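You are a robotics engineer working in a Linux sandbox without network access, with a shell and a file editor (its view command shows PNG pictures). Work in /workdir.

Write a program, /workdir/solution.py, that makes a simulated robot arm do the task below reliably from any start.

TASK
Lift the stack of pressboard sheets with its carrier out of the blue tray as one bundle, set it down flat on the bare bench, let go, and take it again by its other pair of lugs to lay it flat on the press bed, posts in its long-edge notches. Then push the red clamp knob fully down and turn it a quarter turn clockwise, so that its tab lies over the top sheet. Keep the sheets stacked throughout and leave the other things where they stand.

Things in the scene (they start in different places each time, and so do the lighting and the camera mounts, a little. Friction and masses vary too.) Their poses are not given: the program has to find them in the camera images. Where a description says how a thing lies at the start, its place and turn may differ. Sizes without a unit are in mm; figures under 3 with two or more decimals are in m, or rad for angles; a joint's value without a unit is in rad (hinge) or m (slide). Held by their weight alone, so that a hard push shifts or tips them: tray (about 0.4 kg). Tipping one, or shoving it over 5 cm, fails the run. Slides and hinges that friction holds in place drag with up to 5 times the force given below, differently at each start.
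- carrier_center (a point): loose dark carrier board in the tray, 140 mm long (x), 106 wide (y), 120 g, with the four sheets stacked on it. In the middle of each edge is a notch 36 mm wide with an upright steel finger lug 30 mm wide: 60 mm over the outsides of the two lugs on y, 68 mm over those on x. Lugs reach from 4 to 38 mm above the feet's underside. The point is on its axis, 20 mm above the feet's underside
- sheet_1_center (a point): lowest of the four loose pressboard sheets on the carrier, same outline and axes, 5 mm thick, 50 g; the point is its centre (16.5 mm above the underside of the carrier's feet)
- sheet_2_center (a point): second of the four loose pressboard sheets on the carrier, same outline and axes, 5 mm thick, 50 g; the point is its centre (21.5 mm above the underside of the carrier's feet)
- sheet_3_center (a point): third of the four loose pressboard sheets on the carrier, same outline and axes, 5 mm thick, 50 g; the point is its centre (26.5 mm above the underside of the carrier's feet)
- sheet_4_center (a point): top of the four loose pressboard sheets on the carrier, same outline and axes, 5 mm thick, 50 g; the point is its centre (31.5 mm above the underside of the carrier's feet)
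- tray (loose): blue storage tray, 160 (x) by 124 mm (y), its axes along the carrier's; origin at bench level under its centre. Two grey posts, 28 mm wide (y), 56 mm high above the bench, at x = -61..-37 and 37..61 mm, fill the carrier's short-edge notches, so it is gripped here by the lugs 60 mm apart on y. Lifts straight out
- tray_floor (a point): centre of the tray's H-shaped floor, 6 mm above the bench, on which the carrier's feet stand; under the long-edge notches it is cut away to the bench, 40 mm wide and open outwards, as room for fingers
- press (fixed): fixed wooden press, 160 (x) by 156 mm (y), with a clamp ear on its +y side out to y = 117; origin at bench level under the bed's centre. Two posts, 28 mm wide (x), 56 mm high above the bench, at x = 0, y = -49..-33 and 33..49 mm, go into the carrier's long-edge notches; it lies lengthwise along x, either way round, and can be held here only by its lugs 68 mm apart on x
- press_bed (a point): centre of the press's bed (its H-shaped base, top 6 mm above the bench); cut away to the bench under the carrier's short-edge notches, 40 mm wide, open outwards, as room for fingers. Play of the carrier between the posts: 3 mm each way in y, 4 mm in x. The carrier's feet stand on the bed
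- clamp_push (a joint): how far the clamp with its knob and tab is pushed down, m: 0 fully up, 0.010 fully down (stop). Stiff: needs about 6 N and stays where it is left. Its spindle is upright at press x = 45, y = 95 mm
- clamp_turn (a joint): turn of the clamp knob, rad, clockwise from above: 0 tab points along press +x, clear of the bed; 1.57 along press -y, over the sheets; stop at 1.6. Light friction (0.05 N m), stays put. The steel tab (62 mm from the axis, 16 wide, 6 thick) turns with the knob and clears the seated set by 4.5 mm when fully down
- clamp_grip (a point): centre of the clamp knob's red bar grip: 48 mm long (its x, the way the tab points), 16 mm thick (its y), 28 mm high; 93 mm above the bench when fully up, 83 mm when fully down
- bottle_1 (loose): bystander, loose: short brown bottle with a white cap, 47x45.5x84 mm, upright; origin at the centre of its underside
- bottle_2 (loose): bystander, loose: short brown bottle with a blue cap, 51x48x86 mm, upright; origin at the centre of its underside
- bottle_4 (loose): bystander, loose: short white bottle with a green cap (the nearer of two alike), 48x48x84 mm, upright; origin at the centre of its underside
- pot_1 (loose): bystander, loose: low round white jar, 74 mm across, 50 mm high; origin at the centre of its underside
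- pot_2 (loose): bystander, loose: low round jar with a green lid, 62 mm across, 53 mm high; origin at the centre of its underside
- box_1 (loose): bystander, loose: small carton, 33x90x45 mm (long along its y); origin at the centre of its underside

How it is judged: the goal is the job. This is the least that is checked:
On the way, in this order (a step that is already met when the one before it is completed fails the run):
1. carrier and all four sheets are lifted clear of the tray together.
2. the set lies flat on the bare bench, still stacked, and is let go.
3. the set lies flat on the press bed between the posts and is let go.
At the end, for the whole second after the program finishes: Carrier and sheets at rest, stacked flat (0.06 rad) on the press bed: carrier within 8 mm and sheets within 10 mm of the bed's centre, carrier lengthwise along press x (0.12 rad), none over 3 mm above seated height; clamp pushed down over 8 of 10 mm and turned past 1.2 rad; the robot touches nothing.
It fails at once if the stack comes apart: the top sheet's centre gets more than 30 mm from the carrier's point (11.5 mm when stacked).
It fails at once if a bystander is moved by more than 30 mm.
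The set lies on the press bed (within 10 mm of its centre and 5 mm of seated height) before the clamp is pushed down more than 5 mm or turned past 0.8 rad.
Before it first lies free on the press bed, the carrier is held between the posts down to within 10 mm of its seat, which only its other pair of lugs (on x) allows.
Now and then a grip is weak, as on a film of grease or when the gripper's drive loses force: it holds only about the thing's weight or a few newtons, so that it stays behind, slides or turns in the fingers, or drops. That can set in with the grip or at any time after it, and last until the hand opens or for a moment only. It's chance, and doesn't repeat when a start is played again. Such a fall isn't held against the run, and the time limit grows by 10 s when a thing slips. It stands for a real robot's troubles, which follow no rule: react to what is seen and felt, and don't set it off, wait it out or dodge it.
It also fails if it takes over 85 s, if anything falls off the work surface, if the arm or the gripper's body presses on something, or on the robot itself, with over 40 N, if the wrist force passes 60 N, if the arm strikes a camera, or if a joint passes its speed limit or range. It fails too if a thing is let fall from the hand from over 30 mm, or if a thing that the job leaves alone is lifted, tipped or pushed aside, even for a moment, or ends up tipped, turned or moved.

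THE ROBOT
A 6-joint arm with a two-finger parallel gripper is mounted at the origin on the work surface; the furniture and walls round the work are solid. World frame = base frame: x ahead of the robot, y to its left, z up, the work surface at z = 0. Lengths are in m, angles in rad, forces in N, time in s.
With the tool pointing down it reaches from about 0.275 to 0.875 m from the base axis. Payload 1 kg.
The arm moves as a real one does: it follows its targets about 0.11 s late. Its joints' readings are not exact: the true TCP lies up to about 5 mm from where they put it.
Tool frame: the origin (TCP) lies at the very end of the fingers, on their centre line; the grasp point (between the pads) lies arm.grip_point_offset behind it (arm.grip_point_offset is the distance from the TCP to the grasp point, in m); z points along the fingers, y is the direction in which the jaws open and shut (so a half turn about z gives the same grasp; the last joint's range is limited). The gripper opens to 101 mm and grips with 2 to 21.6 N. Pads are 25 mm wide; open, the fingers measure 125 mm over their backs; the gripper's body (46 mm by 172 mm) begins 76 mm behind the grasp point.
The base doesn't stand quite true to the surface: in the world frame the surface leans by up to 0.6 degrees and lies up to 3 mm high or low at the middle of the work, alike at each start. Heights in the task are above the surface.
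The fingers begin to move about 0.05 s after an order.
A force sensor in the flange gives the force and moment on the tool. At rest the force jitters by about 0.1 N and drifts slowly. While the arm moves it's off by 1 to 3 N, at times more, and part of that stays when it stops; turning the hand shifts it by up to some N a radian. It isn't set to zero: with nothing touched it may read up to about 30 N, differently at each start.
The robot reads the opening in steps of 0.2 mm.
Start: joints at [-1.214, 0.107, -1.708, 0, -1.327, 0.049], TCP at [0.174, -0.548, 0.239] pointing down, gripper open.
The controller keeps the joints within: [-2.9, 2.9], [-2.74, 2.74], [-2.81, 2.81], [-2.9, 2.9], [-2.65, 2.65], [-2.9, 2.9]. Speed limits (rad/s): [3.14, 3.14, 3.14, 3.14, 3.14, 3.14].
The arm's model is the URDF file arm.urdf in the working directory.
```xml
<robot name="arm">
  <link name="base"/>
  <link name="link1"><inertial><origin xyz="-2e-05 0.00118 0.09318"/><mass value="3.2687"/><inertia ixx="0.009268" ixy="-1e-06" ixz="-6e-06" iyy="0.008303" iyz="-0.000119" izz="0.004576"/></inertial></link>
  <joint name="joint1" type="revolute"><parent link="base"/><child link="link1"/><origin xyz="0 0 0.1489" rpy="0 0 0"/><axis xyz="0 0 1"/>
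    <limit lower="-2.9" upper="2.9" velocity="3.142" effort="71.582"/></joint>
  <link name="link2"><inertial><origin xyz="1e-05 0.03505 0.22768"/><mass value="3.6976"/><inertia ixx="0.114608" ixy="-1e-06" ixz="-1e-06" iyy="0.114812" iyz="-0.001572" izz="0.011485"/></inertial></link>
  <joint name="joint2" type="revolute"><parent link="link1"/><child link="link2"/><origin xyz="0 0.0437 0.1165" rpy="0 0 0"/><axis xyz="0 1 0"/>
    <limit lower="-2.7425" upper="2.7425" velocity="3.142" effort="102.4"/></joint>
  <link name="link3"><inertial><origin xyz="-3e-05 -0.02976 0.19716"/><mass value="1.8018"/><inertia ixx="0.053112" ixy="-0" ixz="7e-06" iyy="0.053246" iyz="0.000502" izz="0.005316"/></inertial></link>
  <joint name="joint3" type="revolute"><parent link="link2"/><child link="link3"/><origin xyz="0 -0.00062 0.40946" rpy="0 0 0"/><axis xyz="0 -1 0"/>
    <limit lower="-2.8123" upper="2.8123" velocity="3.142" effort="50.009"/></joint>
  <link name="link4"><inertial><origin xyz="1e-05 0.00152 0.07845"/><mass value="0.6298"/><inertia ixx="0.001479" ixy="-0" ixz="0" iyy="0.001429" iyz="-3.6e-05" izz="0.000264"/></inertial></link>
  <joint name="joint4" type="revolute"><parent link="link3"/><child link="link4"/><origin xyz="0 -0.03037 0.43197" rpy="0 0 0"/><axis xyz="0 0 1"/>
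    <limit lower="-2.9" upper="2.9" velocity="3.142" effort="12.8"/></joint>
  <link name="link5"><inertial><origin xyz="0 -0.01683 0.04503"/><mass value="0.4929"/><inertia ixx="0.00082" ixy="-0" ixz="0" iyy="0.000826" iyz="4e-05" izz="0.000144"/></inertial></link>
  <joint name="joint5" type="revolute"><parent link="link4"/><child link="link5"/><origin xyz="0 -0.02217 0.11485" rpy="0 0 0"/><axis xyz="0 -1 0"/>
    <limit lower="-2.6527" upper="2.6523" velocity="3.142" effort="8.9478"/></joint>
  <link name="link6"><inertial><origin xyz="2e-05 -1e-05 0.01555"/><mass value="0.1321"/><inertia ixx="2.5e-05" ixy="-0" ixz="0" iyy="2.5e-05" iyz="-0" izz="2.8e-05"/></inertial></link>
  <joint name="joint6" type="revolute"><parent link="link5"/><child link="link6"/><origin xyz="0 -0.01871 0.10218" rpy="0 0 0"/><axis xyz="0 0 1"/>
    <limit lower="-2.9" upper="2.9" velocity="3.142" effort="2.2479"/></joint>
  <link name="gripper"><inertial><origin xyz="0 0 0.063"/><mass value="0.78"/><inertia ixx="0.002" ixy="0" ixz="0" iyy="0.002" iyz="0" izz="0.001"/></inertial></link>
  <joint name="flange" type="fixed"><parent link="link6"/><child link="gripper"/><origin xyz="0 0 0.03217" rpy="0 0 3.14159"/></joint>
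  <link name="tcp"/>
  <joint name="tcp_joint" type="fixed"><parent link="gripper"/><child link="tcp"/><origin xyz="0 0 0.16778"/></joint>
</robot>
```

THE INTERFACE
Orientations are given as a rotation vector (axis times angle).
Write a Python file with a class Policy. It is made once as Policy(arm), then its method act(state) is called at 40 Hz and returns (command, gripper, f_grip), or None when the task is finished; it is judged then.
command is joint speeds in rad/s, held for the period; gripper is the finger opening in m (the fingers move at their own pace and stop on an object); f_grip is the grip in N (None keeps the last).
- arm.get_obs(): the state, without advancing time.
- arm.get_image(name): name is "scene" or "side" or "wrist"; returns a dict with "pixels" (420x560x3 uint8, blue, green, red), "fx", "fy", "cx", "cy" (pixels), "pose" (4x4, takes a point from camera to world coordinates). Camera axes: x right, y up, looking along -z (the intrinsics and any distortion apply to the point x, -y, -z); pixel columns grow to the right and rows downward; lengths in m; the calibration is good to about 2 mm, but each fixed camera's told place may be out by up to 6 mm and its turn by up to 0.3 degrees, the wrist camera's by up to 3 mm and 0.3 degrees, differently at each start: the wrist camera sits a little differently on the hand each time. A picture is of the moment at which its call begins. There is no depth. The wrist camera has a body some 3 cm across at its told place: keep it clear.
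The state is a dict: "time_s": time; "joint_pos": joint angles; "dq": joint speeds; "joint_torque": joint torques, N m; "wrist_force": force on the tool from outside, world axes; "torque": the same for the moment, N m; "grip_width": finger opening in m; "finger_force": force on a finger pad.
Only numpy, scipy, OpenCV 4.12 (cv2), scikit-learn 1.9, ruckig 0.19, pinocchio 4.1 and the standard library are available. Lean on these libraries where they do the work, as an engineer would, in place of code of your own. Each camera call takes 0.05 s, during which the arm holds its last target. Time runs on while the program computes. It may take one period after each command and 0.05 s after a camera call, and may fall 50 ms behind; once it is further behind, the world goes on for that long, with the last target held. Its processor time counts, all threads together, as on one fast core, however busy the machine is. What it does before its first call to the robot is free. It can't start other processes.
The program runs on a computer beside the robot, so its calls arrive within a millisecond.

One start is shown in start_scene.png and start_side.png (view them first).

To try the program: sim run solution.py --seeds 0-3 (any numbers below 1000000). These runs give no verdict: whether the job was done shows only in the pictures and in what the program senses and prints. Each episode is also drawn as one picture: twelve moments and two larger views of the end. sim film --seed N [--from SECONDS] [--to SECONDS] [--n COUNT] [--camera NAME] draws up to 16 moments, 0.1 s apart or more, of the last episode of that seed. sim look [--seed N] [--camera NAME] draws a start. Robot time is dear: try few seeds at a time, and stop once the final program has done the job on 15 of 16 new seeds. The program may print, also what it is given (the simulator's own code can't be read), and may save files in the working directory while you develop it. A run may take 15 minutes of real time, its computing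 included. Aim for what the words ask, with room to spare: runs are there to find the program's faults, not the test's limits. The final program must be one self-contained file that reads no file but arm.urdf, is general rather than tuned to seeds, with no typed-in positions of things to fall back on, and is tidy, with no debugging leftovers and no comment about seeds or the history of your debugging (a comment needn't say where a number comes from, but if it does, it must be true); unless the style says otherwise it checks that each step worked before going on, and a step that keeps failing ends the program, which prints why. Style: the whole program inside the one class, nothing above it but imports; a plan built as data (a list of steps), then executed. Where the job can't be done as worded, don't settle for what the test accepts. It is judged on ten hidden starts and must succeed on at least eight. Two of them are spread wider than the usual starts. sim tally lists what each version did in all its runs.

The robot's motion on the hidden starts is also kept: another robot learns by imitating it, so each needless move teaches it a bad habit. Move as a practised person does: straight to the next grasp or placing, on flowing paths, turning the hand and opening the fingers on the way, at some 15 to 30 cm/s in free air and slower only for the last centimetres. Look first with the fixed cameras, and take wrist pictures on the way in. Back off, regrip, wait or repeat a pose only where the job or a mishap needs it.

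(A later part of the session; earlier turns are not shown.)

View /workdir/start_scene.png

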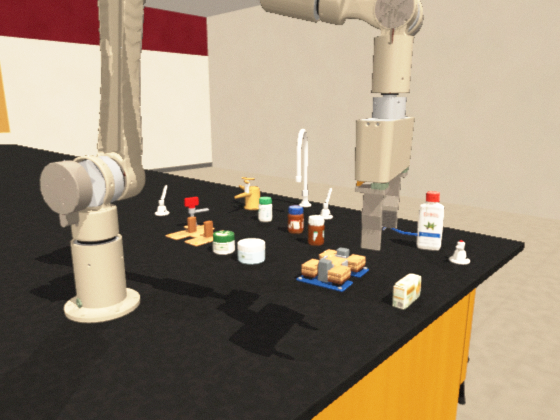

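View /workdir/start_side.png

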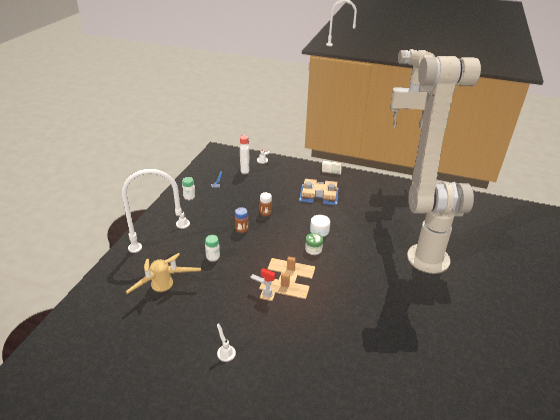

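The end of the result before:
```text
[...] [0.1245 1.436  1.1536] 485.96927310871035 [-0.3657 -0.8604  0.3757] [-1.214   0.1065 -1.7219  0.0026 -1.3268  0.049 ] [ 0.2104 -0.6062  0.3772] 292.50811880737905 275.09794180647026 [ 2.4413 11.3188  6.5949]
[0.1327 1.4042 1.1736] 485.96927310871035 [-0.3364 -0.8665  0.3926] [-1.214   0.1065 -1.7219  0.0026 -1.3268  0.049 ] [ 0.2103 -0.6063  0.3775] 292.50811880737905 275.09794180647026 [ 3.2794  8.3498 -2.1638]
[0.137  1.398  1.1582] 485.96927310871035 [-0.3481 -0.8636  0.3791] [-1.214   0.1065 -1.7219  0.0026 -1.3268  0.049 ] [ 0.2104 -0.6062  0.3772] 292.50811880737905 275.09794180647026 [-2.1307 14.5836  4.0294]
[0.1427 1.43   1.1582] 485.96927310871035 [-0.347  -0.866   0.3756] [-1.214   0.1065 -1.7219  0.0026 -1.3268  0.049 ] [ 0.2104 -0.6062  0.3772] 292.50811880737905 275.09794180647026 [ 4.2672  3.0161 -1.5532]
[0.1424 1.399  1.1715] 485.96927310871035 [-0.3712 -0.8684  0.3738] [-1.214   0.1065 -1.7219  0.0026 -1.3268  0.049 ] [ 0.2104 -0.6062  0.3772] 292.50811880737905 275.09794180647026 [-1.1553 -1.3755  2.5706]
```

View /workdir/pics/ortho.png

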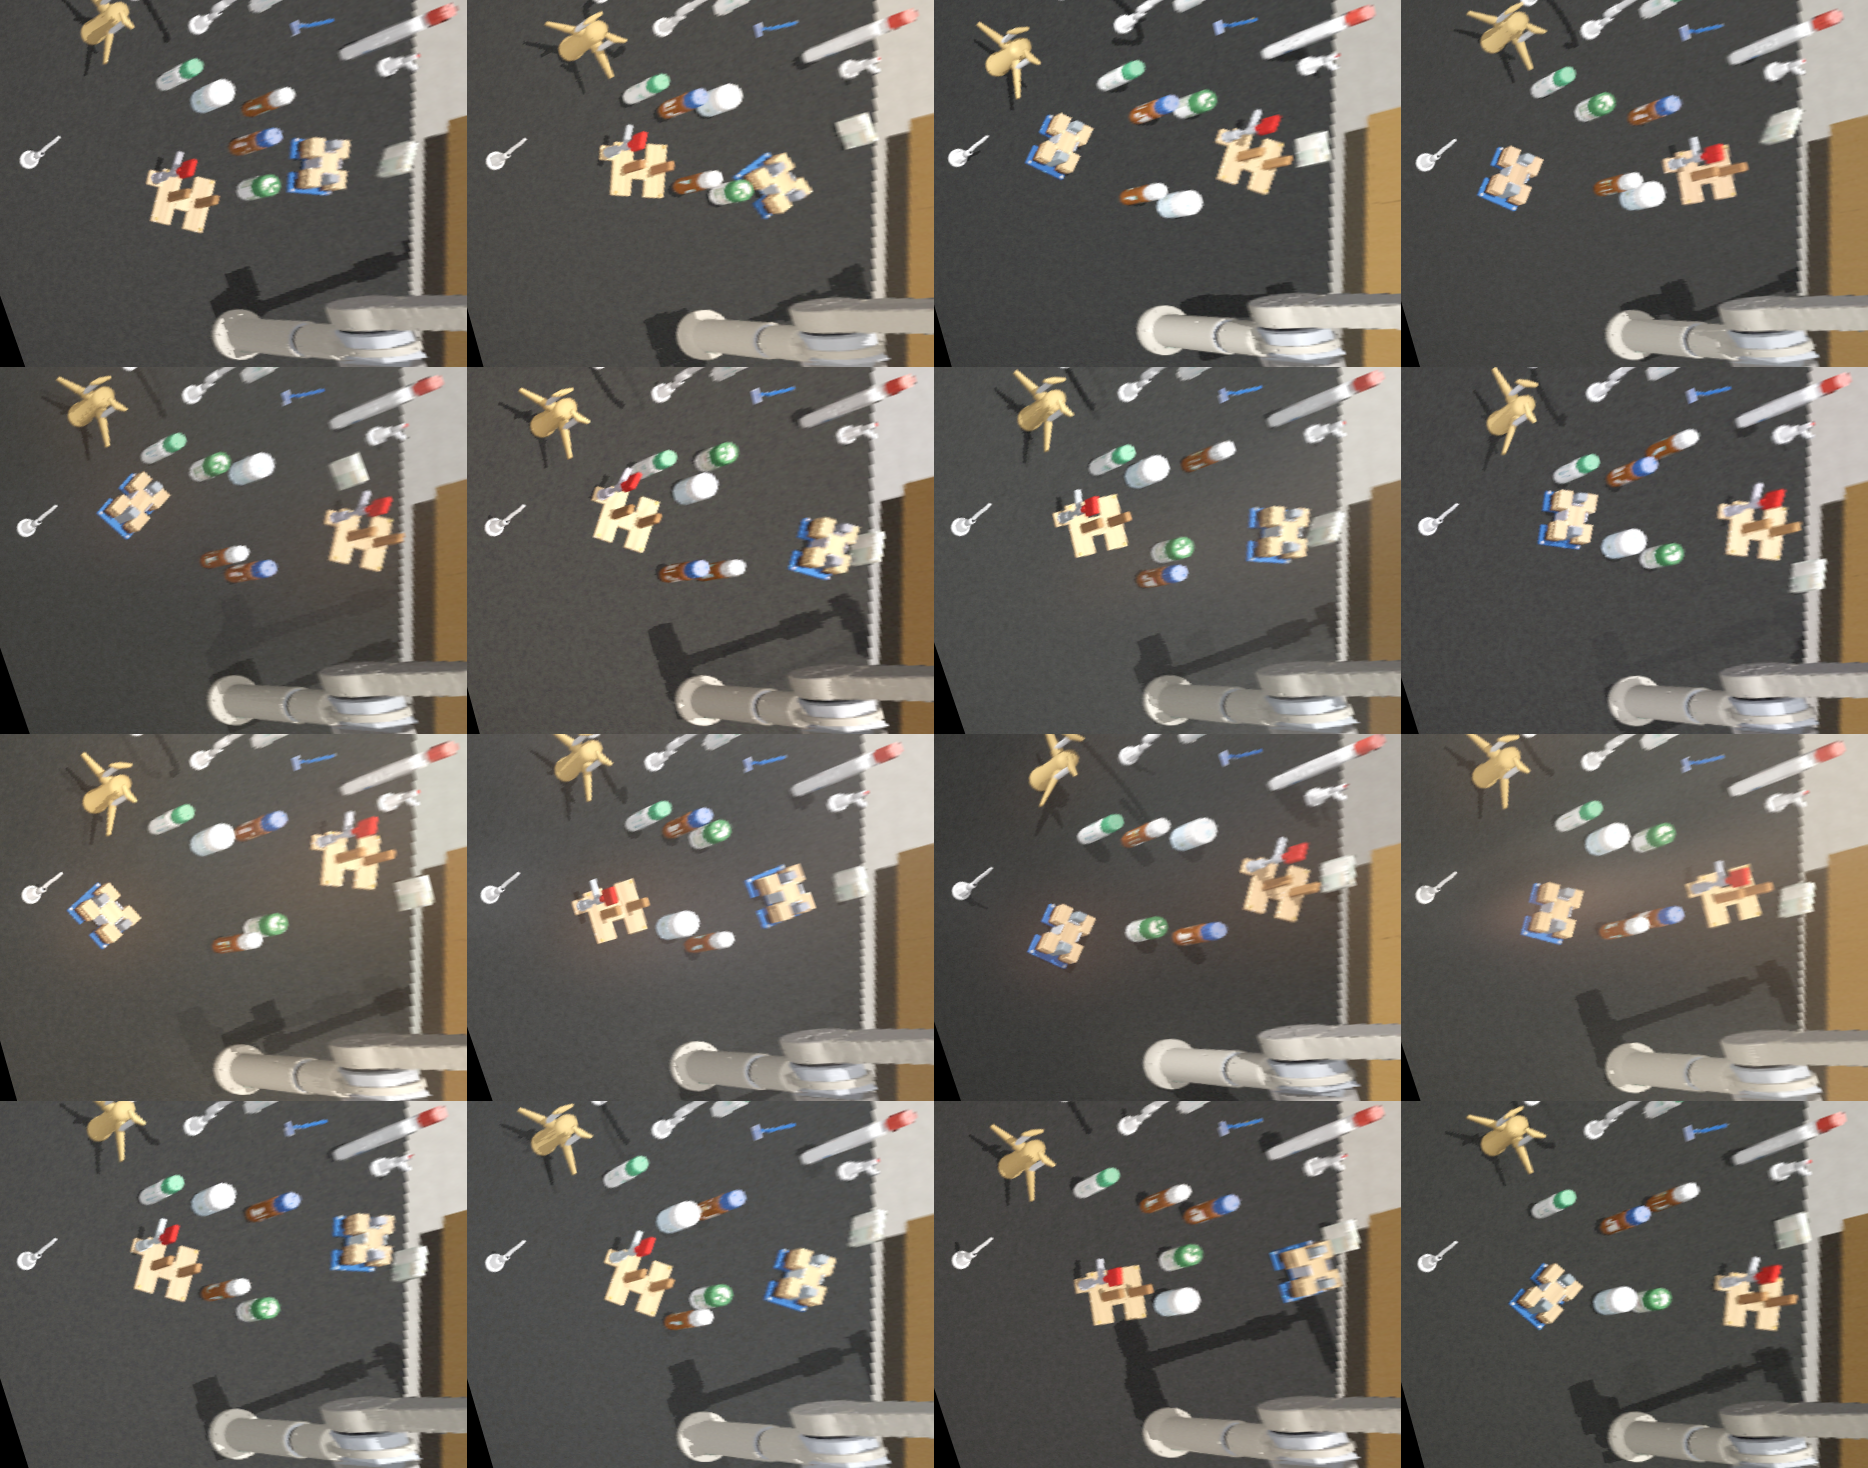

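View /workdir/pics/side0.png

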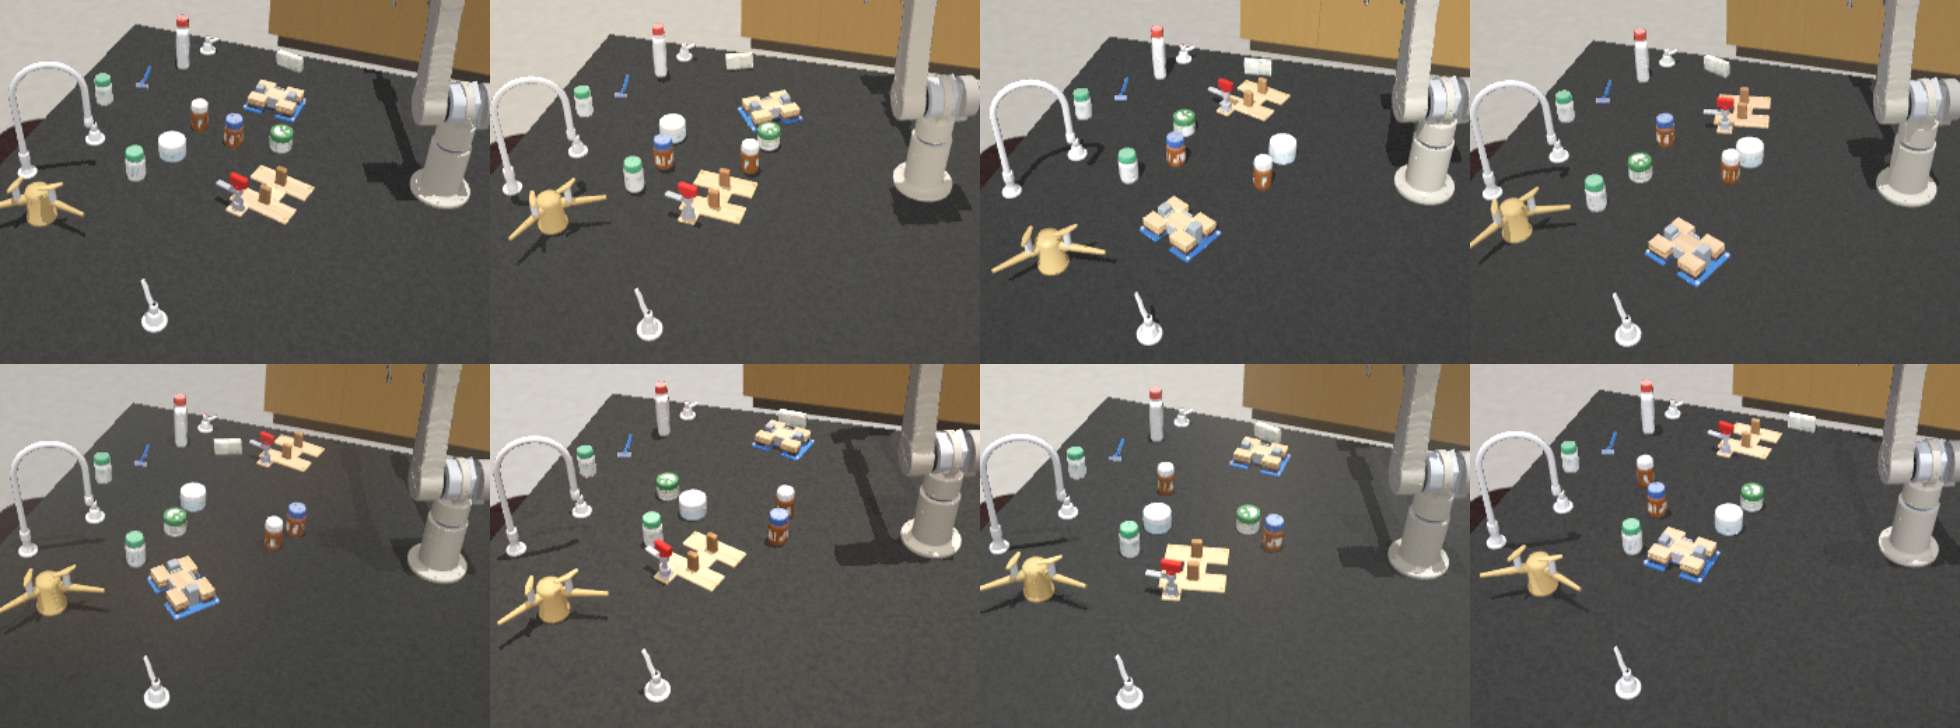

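```bash
cd /workdir; cat > dev/fly.py <<'E'
import numpy as np, pickle, glob, cv2, pinocchio as pin, time
class Policy:
    def __init__(s, arm):
        s.arm=arm; s.m=pin.buildModelFromUrdf('arm.urdf'); s.d=s.m.createData(); s.f=s.m.getFrameId('tcp'); s.g=s.run(); s.log=[]; s.im=[]; s.w=.1
    def fk(s,q):
        pin.framesForwardKinematics(s.m,s.d,q); return s.d.oMf[s.f].homogeneous.copy()
    def ik(s,p,q):
        c,n=np.cos(p[3]),np.sin(p[3]); R=np.array([[c,n,0],[n,-c,0],[0,0,-1]])
        for i in range(4):
            T=s.fk(q); e=np.r_[p[:3]-T[:3,3],pin.log3(R@T[:3,:3].T)]
            q=q+np.linalg.solve(pin.computeFrameJacobian(s.m,s.d,q,s.f,pin.LOCAL_WORLD_ALIGNED),e)
        return q
    def act(s,st):
        s.st=st
        v=next(s.g,None)
        if v is None:
            pickle.dump((s.log,s.im),open('data/fly_%d.pkl'%int(1e5*s.key),'wb')); return None
        s.log.append(dict(st,qc=s.q.copy())); return v,s.w,20
    def snap(s):
        o=s.arm.get_obs(); c=s.arm.get_image('wrist'); c['st']=o; c['T']=s.fk(o['joint_pos']); s.im.append(c)
    def go(s,p,T,mid=False):
        n=int(T*40); p0=s.p; p=np.array(p)
        for i in range(1,n+17):
            u=min(1,i/n); u=u**3*(10-15*u+6*u*u)
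            q=s.ik(p0+(p-p0)*u,s.q); v=(q-s.q)*40; s.q=q; yield v
            if mid and i in (n//2,3*n//4): s.snap()
        s.p=p; s.snap()
    def run(s):
        c=s.arm.get_image('side'); s.key=c['pose'][0,3]; s.q=s.st['joint_pos'].copy(); T=s.fk(s.q); print(T); s.p=np.r_[T[:3,3],np.arctan2(T[1,0],T[0,0])]
        h=cv2.cvtColor(c['pixels'],cv2.COLOR_BGR2HSV)
        def loc(m,z):
            n,l,st,ce=cv2.connectedComponentsWithStats(cv2.dilate(m.astype('u1'),np.ones((5,5)))); out=[]
            for i in range(1,n):
                d=c['pose'][:3,:3]@[(ce[i,0]-c['cx'])/c['fx'],-(ce[i,1]-c['cy'])/c['fy'],-1];o=c['pose'][:3,3];p=o+d*(z-o[2])/d[2]
                if .3<p[0]<.7 and abs(p[1])<.45: out.append((st[i,4],*p[:2]))
            return np.array(max(out)[1:])
        tr=loc((abs(h[...,0]-107.)<6)&(h[...,1]>150)&(h[...,2]>90),0); kn=loc(((h[...,0]<4)|(h[...,0]>175))&(h[...,1]>170),.1)
        print(tr,kn,s.p); y0=s.p[3]+1.21
        s.snap(); tr[1]-=.03
        yield from s.go([*tr,.2,y0],2.5,True)
        yield from s.go([*tr,.12,y0],1)
        s.w=.06
        yield from s.go([*tr,.12,y0+1.57],1.5)
        s.w=0
        yield from s.go([*tr,.2,y0+.7],1)
        s.w=.1; pr=kn-[.06,.06]
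        yield from s.go([*pr,.2,y0],2.5,True)
        yield from s.go([*pr,.13,y0+1.57],1.5)
        yield from s.go([*kn,.14,y0],1.5)
E
sim run dev/fly.py --seeds 0-1; ls data pics
```

```text
seed 0: ran (16.38 s, 0.13 s of it while the program computed)
  peaks (forces smoothed over 0.04 s; joint_speed as a share of its limit): {'wrist_N': 8.97, 'joint_speed': 0.74}
  printed:
    [[ 0.302316   -0.95320486 -0.00235163  0.1727607 ]
     [-0.95310959 -0.30231935  0.01360587 -0.54196158]
     [-0.01368012 -0.00187191 -0.99990467  0.2310362 ]
     [ 0.          0.          0.          1.        ]]
    [0.41308466 0.42325605] [ 0.5027638  -0.09123099] [ 0.1727607  -0.54196158  0.2310362  -1.26364524]
seed 1: ran (16.52 s, 0.27 s of it while the program computed)
  peaks (forces smoothed over 0.04 s; joint_speed as a share of its limit): {'wrist_N': 5.82, 'joint_speed': 0.63}
  printed:
    [[ 0.30230424 -0.95320855 -0.00236581  0.17276136]
     [-0.95311307 -0.30230776  0.01361947 -0.54195646]
     [-0.0136974  -0.00186234 -0.99990445  0.23102561]
     [ 0.          0.          0.          1.        ]]
    [0.69313102 0.02699908] [0.53787656 0.29263153] [ 0.17276136 -0.54195646  0.23102561 -1.2636575 ]
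seed 0 drawn, picture: /workdir/pics/film_18_0.png
seed 1 drawn, picture: /workdir/pics/film_18_1.png
2 run
data:
fly_10992.pkl
fly_12738.pkl
g000.pkl
g001.pkl
g002.pkl
g003.pkl
g004.pkl
g005.pkl
g006.pkl
g007.pkl
g008.pkl
g009.pkl
g010.pkl
g011.pkl
g012.pkl
g013.pkl
g014.pkl
g015.pkl

pics:
film_18_0.png
film_18_1.png
look_1.png
look_2.png
look_3.png
look_4.png
look_5.png
ortho.png
side0.png
side1.png
```

```bash
cd /workdir; cat > dev/v.py <<'E'
import pickle,sys,cv2,numpy as np
np.set_printoptions(precision=4,suppress=True,linewidth=160)
log,im=pickle.load(open(sys.argv[1],'rb'))
L=[c['pixels'] for c in im]; L+=[L[0]*0]*(-len(L)%3)
cv2.imwrite('pics/v.png',np.vstack([np.hstack(L[i:i+3]) for i in range(0,len(L),3)]))
for c in im: print(c['st']['time_s'],c['T'][:3,3],(np.linalg.inv(c['T'])@c['pose'])[:3].ravel())
for l in log[::12]: print('%.2f'%l['time_s'],l['joint_pos']-l['qc'],l['wrist_force'],l['torque'],l['grip_width'],l['finger_force'])
E
python dev/v.py data/fly_10992.pkl
```

View /workdir/pics/v.png

```text
0.1833 [ 0.1728 -0.5418  0.231 ] [ 0.0001  0.9647  0.2635  0.0708  1.      0.     -0.0003 -0.0166 -0.0003  0.2635 -0.9647 -0.1477]
1.4833 [ 0.2807 -0.1488  0.2287] [ 0.0001  0.9647  0.2635  0.0708  1.      0.     -0.0003 -0.0166 -0.0003  0.2635 -0.9647 -0.1477]
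2.1583 [0.3807 0.2534 0.2134] [ 0.0001  0.9647  0.2635  0.0708  1.      0.     -0.0003 -0.0166 -0.0003  0.2635 -0.9647 -0.1477]
3.2333 [0.418  0.3972 0.2075] [ 0.0001  0.9647  0.2635  0.0708  1.     -0.     -0.0003 -0.0166 -0.0003  0.2635 -0.9647 -0.1477]
4.6833 [0.4192 0.3986 0.1275] [ 0.0001  0.9647  0.2635  0.0708  1.     -0.     -0.0003 -0.0166 -0.0003  0.2635 -0.9647 -0.1477]
6.6333 [0.4189 0.3984 0.1271] [ 0.0001  0.9647  0.2635  0.0708  1.     -0.     -0.0003 -0.0166 -0.0003  0.2635 -0.9647 -0.1477]
8.0833 [0.4179 0.3974 0.2068] [ 0.0001  0.9647  0.2635  0.0708  1.      0.     -0.0003 -0.0166 -0.0003  0.2635 -0.9647 -0.1477]
9.3833 [0.4325 0.1642 0.2096] [ 0.0001  0.9647  0.2634  0.0708  1.      0.     -0.0003 -0.0166 -0.0003  0.2634 -0.9647 -0.1477]
10.0583 [ 0.4435 -0.0705  0.2089] [ 0.0001  0.9647  0.2635  0.0708  1.     -0.     -0.0003 -0.0166 -0.0003  0.2635 -0.9647 -0.1477]
11.1333 [ 0.4489 -0.1534  0.2074] [ 0.0001  0.9647  0.2635  0.0708  1.      0.     -0.0003 -0.0166 -0.0003  0.2635 -0.9647 -0.1477]
13.0833 [ 0.4501 -0.154   0.137 ] [ 0.0001  0.9647  0.2635  0.0708  1.      0.     -0.0003 -0.0166 -0.0003  0.2635 -0.9647 -0.1477]
15.0333 [ 0.5099 -0.093   0.1467] [ 0.0001  0.9647  0.2635  0.0708  1.      0.     -0.0003 -0.0166 -0.0003  0.2635 -0.9647 -0.1477]
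0.00 [-0.0014  0.0099  0.0109  0.0026 -0.0145 -0.002 ] [  3.6378   6.3829 -10.6524] [ 0.2094 -0.0217  0.06  ] 0.100788 0.0
0.53 [-0.014   0.0248  0.0375 -0.0022 -0.0028  0.003 ] [  2.8822   7.0148 -12.0541] [0.2383 0.0168 0.068 ] 0.0999 0.0
0.83 [-0.0564  0.0859  0.0984 -0.0025  0.001  -0.0004] [  0.545    5.0515 -10.432 ] [0.1895 0.0454 0.0637] 0.0999 0.0
1.13 [-0.1489  0.1318  0.1205 -0.0025  0.0283 -0.0539] [  1.6737   7.19   -12.0322] [0.1849 0.097  0.0548] 0.0999 0.0
1.43 [-0.2908  0.0522  0.0548 -0.0022  0.0209 -0.1732] [ -0.7944   4.1934 -11.9952] [0.1594 0.1766 0.0462] 0.0999 0.0
1.78 [-0.2262 -0.1336 -0.0603 -0.0048 -0.0489 -0.1171] [ -6.5167   4.387  -11.8661] [-0.0401  0.1996  0.064 ] 0.0999 0.0
2.08 [-0.0917 -0.1355 -0.0941 -0.0015 -0.024  -0.0143] [ -6.0742   4.1915 -11.3339] [0.0947 0.268  0.0664] 0.0999 0.0
2.43 [-0.0297 -0.0674 -0.0533 -0.0018 -0.      0.0085] [ -6.6482   3.4551 -11.8727] [0.0323 0.2871 0.1003] 0.0999 0.0
2.73 [-0.0032 -0.011  -0.0001 -0.0019  0.0004  0.0021] [ -7.003    2.3439 -12.3559] [-0.0217  0.3036  0.0773] 0.0999 0.0
3.03 [-0.0002 -0.0011  0.0131 -0.0025 -0.0008  0.0001] [ -6.8227   1.6527 -11.6934] [-0.0353  0.2856  0.0734] 0.0999 0.0
3.38 [-0.0002 -0.0009  0.0155 -0.0026 -0.0031  0.    ] [ -7.1464   1.6411 -11.5804] [-0.0607  0.2889  0.0673] 0.0999 0.0
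3.68 [-0.0001 -0.0139  0.0322 -0.0028 -0.0289  0.    ] [ -7.0874   2.1159 -10.4082] [-0.0178  0.2842  0.0778] 0.0999 0.0
3.98 [-0.     -0.0143  0.026  -0.0027 -0.0288 -0.    ] [ -8.0553   2.3508 -10.1896] [-0.0092  0.297   0.0661] 0.0999 0.0
4.28 [-0.     -0.      0.0148 -0.0027 -0.0028 -0.    ] [ -7.0955   1.7781 -11.9204] [-0.0237  0.288   0.0652] 0.0999 0.0
4.58 [ 0.      0.0002  0.0146 -0.0028 -0.0004 -0.    ] [ -7.2165   1.835  -11.124 ] [-0.0452  0.302   0.0735] 0.0999 0.0
4.93 [ 0.0001  0.0001  0.0145 -0.0028 -0.0003  0.035 ] [ -7.2014   2.5768 -11.4294] [-0.0156  0.2879  0.0697] 0.084582 0.0
5.23 [ 0.      0.0001  0.0143 -0.0028 -0.0004  0.1741] [ -7.6298  -0.5851 -11.411 ] [-0.0954  0.286   0.0545] 0.060162 0.0
5.53 [ 0.0001  0.0001  0.0144 -0.0028 -0.0003  0.2473] [ -8.4566  -5.2011 -11.0297] [-0.2582  0.2528  0.1086] 0.05994 0.0
5.83 [ 0.0001  0.0001  0.0144 -0.0028 -0.0003  0.1761] [ -5.7658 -10.3977 -11.7192] [-0.3847  0.1302  0.1233] 0.05994 0.0
6.13 [ 0.0001  0.0001  0.0144 -0.0028 -0.0003  0.036 ] [ -4.7712 -12.5914 -11.4728] [-0.4756  0.0344  0.1451] 0.05994 0.0
6.43 [ 0.0001  0.0001  0.0144 -0.0028 -0.0003  0.0002] [ -3.6984 -12.1758 -11.2484] [-0.4518  0.0162  0.1386] 0.05994 0.0
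6.78 [ 0.0001  0.0017  0.0134 -0.0027  0.0021 -0.014 ] [ -4.01   -11.8538 -11.2125] [-0.4288  0.0296  0.124 ] 0.056832 0.0
7.08 [ 0.      0.019  -0.0024 -0.0024  0.0284 -0.1677] [ -4.7455 -11.2993 -11.7585] [-0.4319  0.0704  0.1084] 0.016206 0.0
7.38 [ 0.0001  0.0143 -0.0037 -0.0025  0.0286 -0.169 ] [ -7.5587  -7.7716 -11.1719] [-0.3574  0.182   0.0965] 0.000444 0.0
7.68 [ 0.0001  0.0009  0.011  -0.0025  0.0024 -0.0156] [ -9.3692  -5.1104 -11.0246] [-0.2763  0.2629  0.0992] 0.000444 0.0
7.98 [ 0.0001  0.0006  0.0132 -0.0024 -0.0003 -0.0001] [ -8.6841  -5.2967 -11.6896] [-0.2732  0.2353  0.1017] 0.000444 0.0
8.33 [ 0.0045  0.0052  0.0196 -0.0023 -0.0009  0.    ] [ -8.7286  -5.8912 -11.03  ] [-0.2793  0.2777  0.0962] 0.015984 0.0
8.63 [ 0.0256  0.0275  0.044  -0.0023 -0.0022  0.0017] [ -8.6807  -5.3326 -12.3745] [-0.2052  0.2812  0.0868] 0.058608 0.0
8.93 [ 0.0576  0.0474  0.0624 -0.0025 -0.0002  0.0107] [-11.5758  -3.5014 -11.0923] [-0.2141  0.2957  0.0913] 0.097902 0.0
9.23 [ 0.0948  0.044   0.0568 -0.0026  0.0045  0.0318] [ -8.9621  -1.796  -12.5131] [-0.165   0.282   0.0861] 0.0999 0.0
9.58 [0.1123 0.0106 0.0271 0.0003 0.0022 0.0472] [ -8.3374   0.7005 -11.2458] [0.0086 0.3666 0.0775] 0.0999 0.0
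9.88 [ 0.0942 -0.0211 -0.0001 -0.0038 -0.0038  0.0424] [ -9.5513  -0.6979 -11.5994] [-0.13    0.3704  0.0751] 0.0999 0.0
10.23 [ 0.0483 -0.0246 -0.0052  0.0001 -0.0048  0.0193] [ -9.3863   5.632  -11.0883] [0.2011 0.3286 0.0859] 0.0999 0.0
10.53 [ 0.0126 -0.0102  0.0064 -0.0032 -0.0013  0.0056] [ -7.0619   1.4761 -11.0867] [-0.0471  0.3069  0.0848] 0.0999 0.0
10.83 [ 0.0006 -0.0005  0.0137 -0.0025 -0.0006  0.0001] [ -7.7464   2.1871 -10.8207] [0.0022 0.3064 0.0692] 0.0999 0.0
11.13 [ 0.0006  0.0002  0.0142 -0.0025 -0.0005  0.0001] [ -7.4547   1.8491 -11.4434] [-0.0099  0.3123  0.0622] 0.0999 0.0
11.48 [ 0.0001 -0.0028  0.0201 -0.0025 -0.0074  0.0776] [ -7.8317   1.8482 -12.1902] [-0.0152  0.3385  0.0649] 0.0999 0.0
11.78 [ 0.0001 -0.0089  0.0275 -0.0026 -0.0197  0.2129] [ -7.4588  -2.4574 -10.7407] [-0.139   0.2856  0.0699] 0.0999 0.0
12.08 [ 0.     -0.011   0.0274 -0.0026 -0.0224  0.239 ] [ -7.7086  -6.4863 -11.0755] [-0.28    0.2501  0.0955] 0.0999 0.0
12.38 [ 0.     -0.0056  0.0218 -0.0026 -0.0124  0.1288] [ -6.335  -10.7038 -11.9091] [-0.4358  0.1087  0.1352] 0.0999 0.0
12.68 [ 0.      0.0008  0.0171 -0.0026 -0.0012  0.0091] [ -4.0601 -12.5941 -11.316 ] [-0.4475  0.0556  0.123 ] 0.0999 0.0
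12.98 [ 0.      0.0009  0.015  -0.0027 -0.0004 -0.    ] [ -3.5392 -12.6521 -10.6315] [-0.4443  0.0508  0.1221] 0.0999 0.0
13.33 [-0.0041 -0.0014  0.0118 -0.0027  0.     -0.0388] [ -4.5241 -12.4322 -10.8781] [-0.4564  0.0733  0.1284] 0.0999 0.0
13.63 [-0.0187 -0.0104  0.0002 -0.0028  0.0019 -0.1914] [ -6.6809 -11.7683 -12.2525] [-0.4504  0.1291  0.126 ] 0.0999 0.0
13.93 [-0.0242 -0.0152 -0.0061 -0.0027  0.0032 -0.2703] [ -9.8213  -7.8755 -11.2177] [-0.3307  0.2622  0.1266] 0.0999 0.0
14.23 [-0.0161 -0.0109 -0.0016 -0.0025  0.0028 -0.1916] [ -9.4826  -1.5441 -11.6547] [-0.1501  0.3343  0.0786] 0.0999 0.0
14.53 [-0.0037 -0.0014  0.0095 -0.0025  0.0009 -0.0392] [ -7.3382   1.6599 -10.8195] [-0.0493  0.3195  0.0451] 0.0999 0.0
14.83 [-0.0006  0.0006  0.0134 -0.0026 -0.0002 -0.0003] [ -7.7187   1.5966 -11.4993] [-0.0466  0.2999  0.0741] 0.0999 0.0
```

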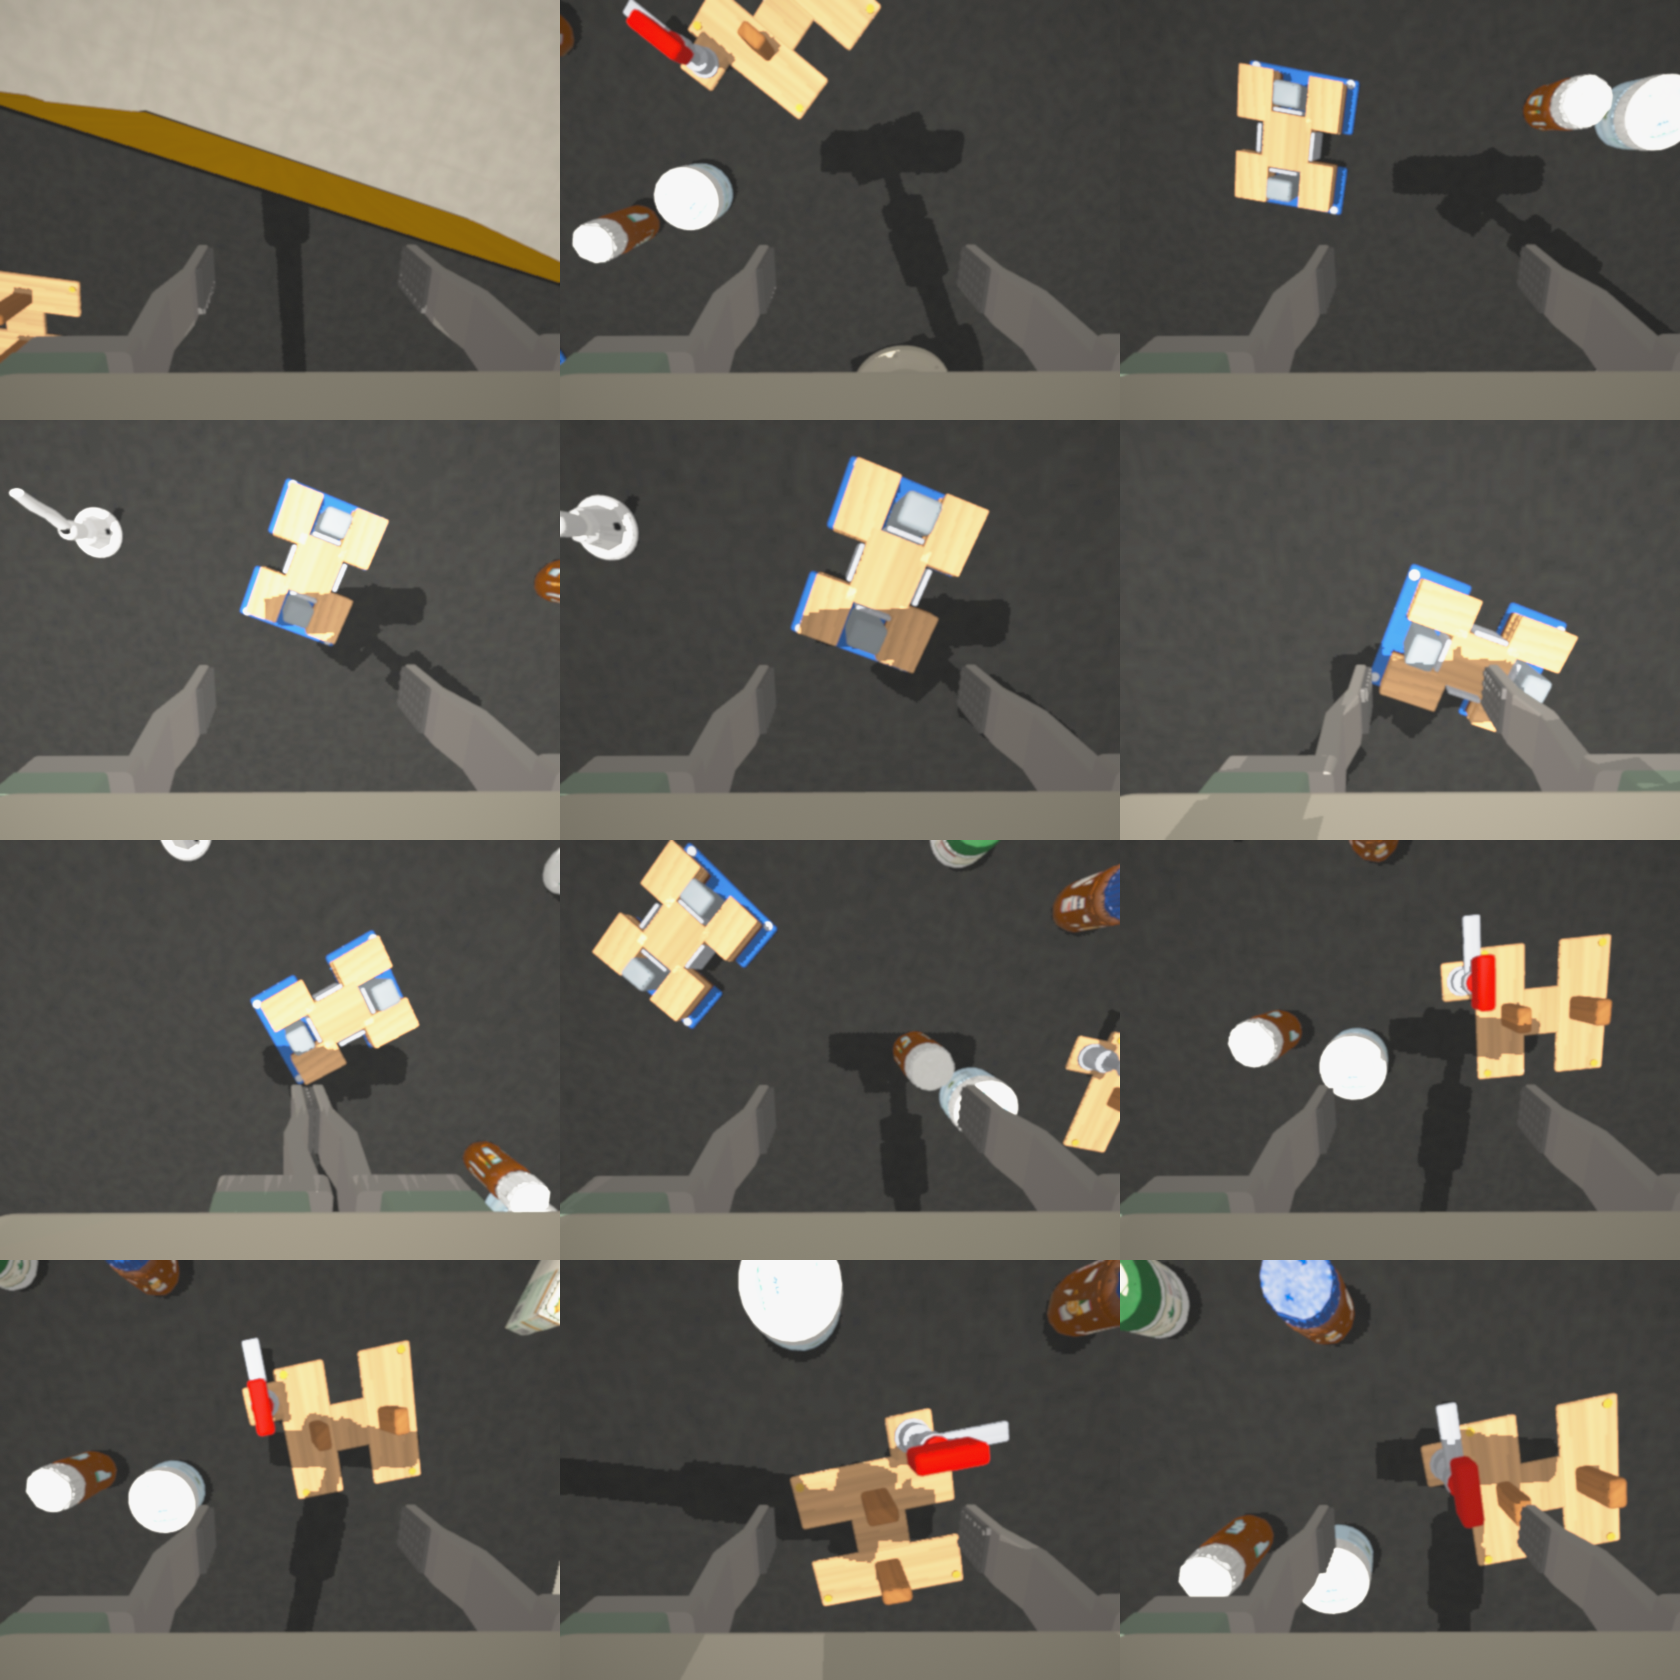

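```bash
cd /workdir; cat > dev/z.py <<'E'
import pickle,glob,cv2,numpy as np
log,im=pickle.load(open('data/fly_10992.pkl','rb'))
z=lambda i,x,y:cv2.resize(im[i]['pixels'][y:y+230,x:x+230],None,fx=3.5,fy=3.5,interpolation=cv2.INTER_CUBIC)
cv2.imwrite('pics/z.png',np.vstack([np.hstack([z(4,215,30),z(5,235,110)]),np.hstack([z(10,220,130),z(11,290,110)])]))
D=[pickle.load(open(f,'rb')) for f in sorted(glob.glob('data/g*.pkl'))]
cv2.imwrite('pics/f.png',np.vstack([np.hstack([cv2.convertScaleAbs(d['wrist']['pixels'][220:400,80:530],alpha=1.7) for d in D[i*4:i*4+4]]) for i in range(4)]))
E
python dev/z.py
```

View /workdir/pics/z.png

View /workdir/pics/f.png

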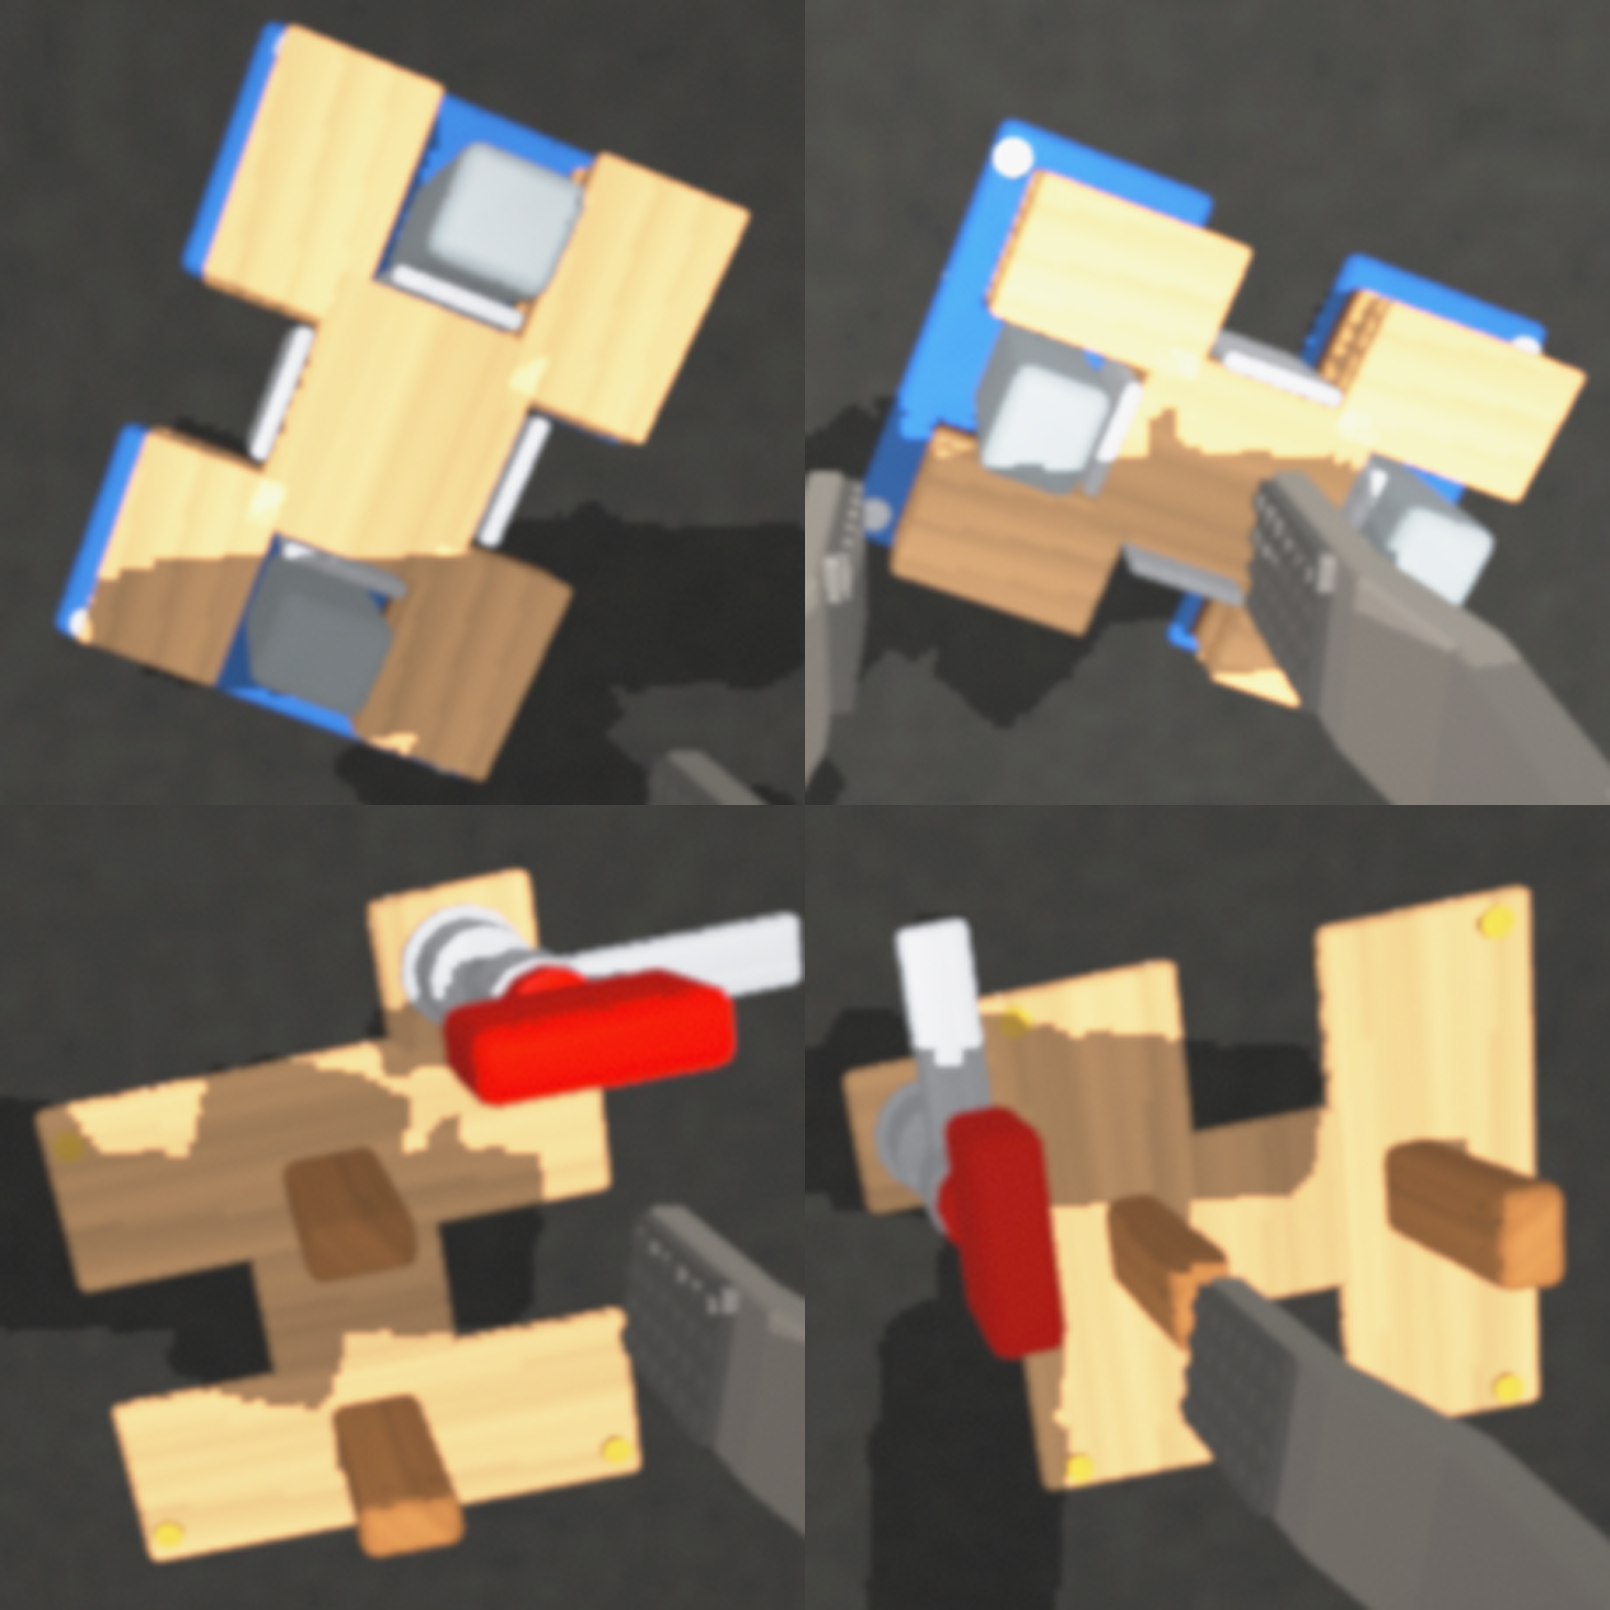

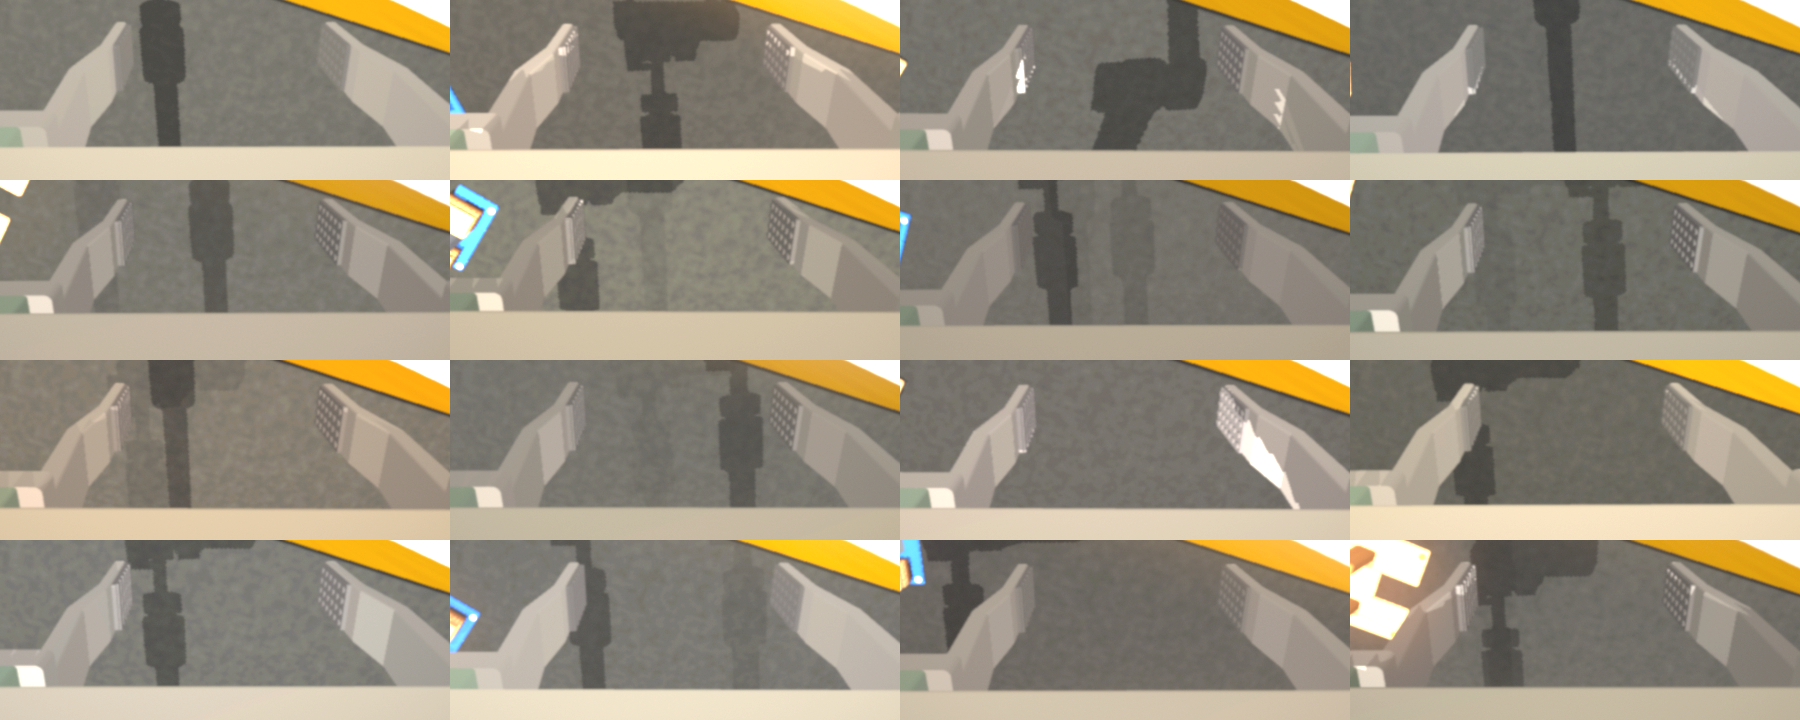

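```bash
cd /workdir; cat > dev/lag.py <<'E'
import pickle,numpy as np
from scipy.optimize import least_squares
np.set_printoptions(precision=4,suppress=True,linewidth=160)
for f in ('data/fly_10992.pkl','data/fly_12738.pkl'):
  log,im=pickle.load(open(f,'rb'))
  t=np.array([l['time_s'] for l in log]);q=np.array([l['joint_pos'] for l in log]);qc=np.array([l['qc'] for l in log])
  print(np.c_[t,q,qc[:,2]][:14:2])
  t[0]=t[1]-.025
  tt=np.c_[t,t+.0249].ravel();qq=np.stack([np.vstack([qc[:1],qc[:-1]]),qc],1).reshape(-1,6)
  T=np.arange(0,t[-1],.002)
  from scipy.signal import lfilter
  for j in (0,1,2,4,5):
    def r(p):
        x=np.interp(T-p[0],tt,qq[:,j])-qq[0,j];a=np.exp(-.002/p[1]);y=lfilter([1-a],[1,-a],x)+qq[0,j]
        return (np.interp(t,T,y)+p[2]-q[:,j])[30:]
    s=least_squares(r,[.05,.05,0],x_scale=.01);print(j,s.x,np.std(s.fun),abs(s.fun).max())
E
python dev/lag.py
```

```text
[[ 0.     -1.214   0.1065 -1.7219  0.0026 -1.3268  0.049  -1.7327]
 [ 0.2833 -1.2139  0.1067 -1.7223  0.0028 -1.3268  0.049  -1.7333]
 [ 0.3333 -1.2139  0.1036 -1.7262  0.001  -1.3177  0.0498 -1.7352]
 [ 0.3833 -1.2133  0.0986 -1.7292  0.0001 -1.3186  0.0503 -1.7393]
 [ 0.4333 -1.2123  0.0954 -1.7285 -0.0008 -1.3134  0.0504 -1.7462]
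 [ 0.4833 -1.2111  0.0921 -1.7287 -0.0019 -1.3112  0.0505 -1.7565]
 [ 0.5333 -1.2088  0.0867 -1.7331 -0.0022 -1.3119  0.0501 -1.7706]]
0 [ 0.0471  0.0583 -0.0002] 0.001935437264311649 0.018404897281943902
1 [ 0.0955  0.0104 -0.0013] 0.0032274846472105266 0.020860028298447547
2 [0.0613 0.0468 0.0134] 0.00190254159259917 0.01016830351331155
4 [ 0.0545  0.0498 -0.0003] 0.0008813752587510108 0.01020494533777927
5 [ 0.0429  0.0612 -0.0001] 0.0013517850643324182 0.019246909207516094
[[ 0.     -1.214   0.1065 -1.7219  0.0026 -1.3268  0.049  -1.7328]
 [ 0.4167 -1.2139  0.1065 -1.7221  0.0028 -1.3268  0.049  -1.733 ]
 [ 0.4667 -1.2138  0.1033 -1.7257  0.0009 -1.3177  0.0498 -1.7339]
 [ 0.5167 -1.2132  0.0987 -1.7288 -0.     -1.3187  0.0504 -1.7357]
 [ 0.5667 -1.2121  0.0963 -1.7278 -0.0008 -1.3137  0.0507 -1.7387]
 [ 0.6167 -1.2106  0.0944 -1.7271 -0.0019 -1.3114  0.0508 -1.7433]
 [ 0.6667 -1.2078  0.0922 -1.7287 -0.0021 -1.3133  0.0508 -1.7494]]
0 [0.0567 0.0468 0.0001] 0.0009452062580071624 0.00822551380641895
1 [ 0.0812  0.0209 -0.0003] 0.0018469367119991944 0.010009858623183984
2 [0.0541 0.0563 0.0137] 0.0012051701061713117 0.005780585915929004
4 [ 0.0437  0.0617 -0.0003] 0.0007868182489648613 0.00759734000622414
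5 [ 0.0436  0.0604 -0.0001] 0.0008423598164525144 0.010409519134762707
```

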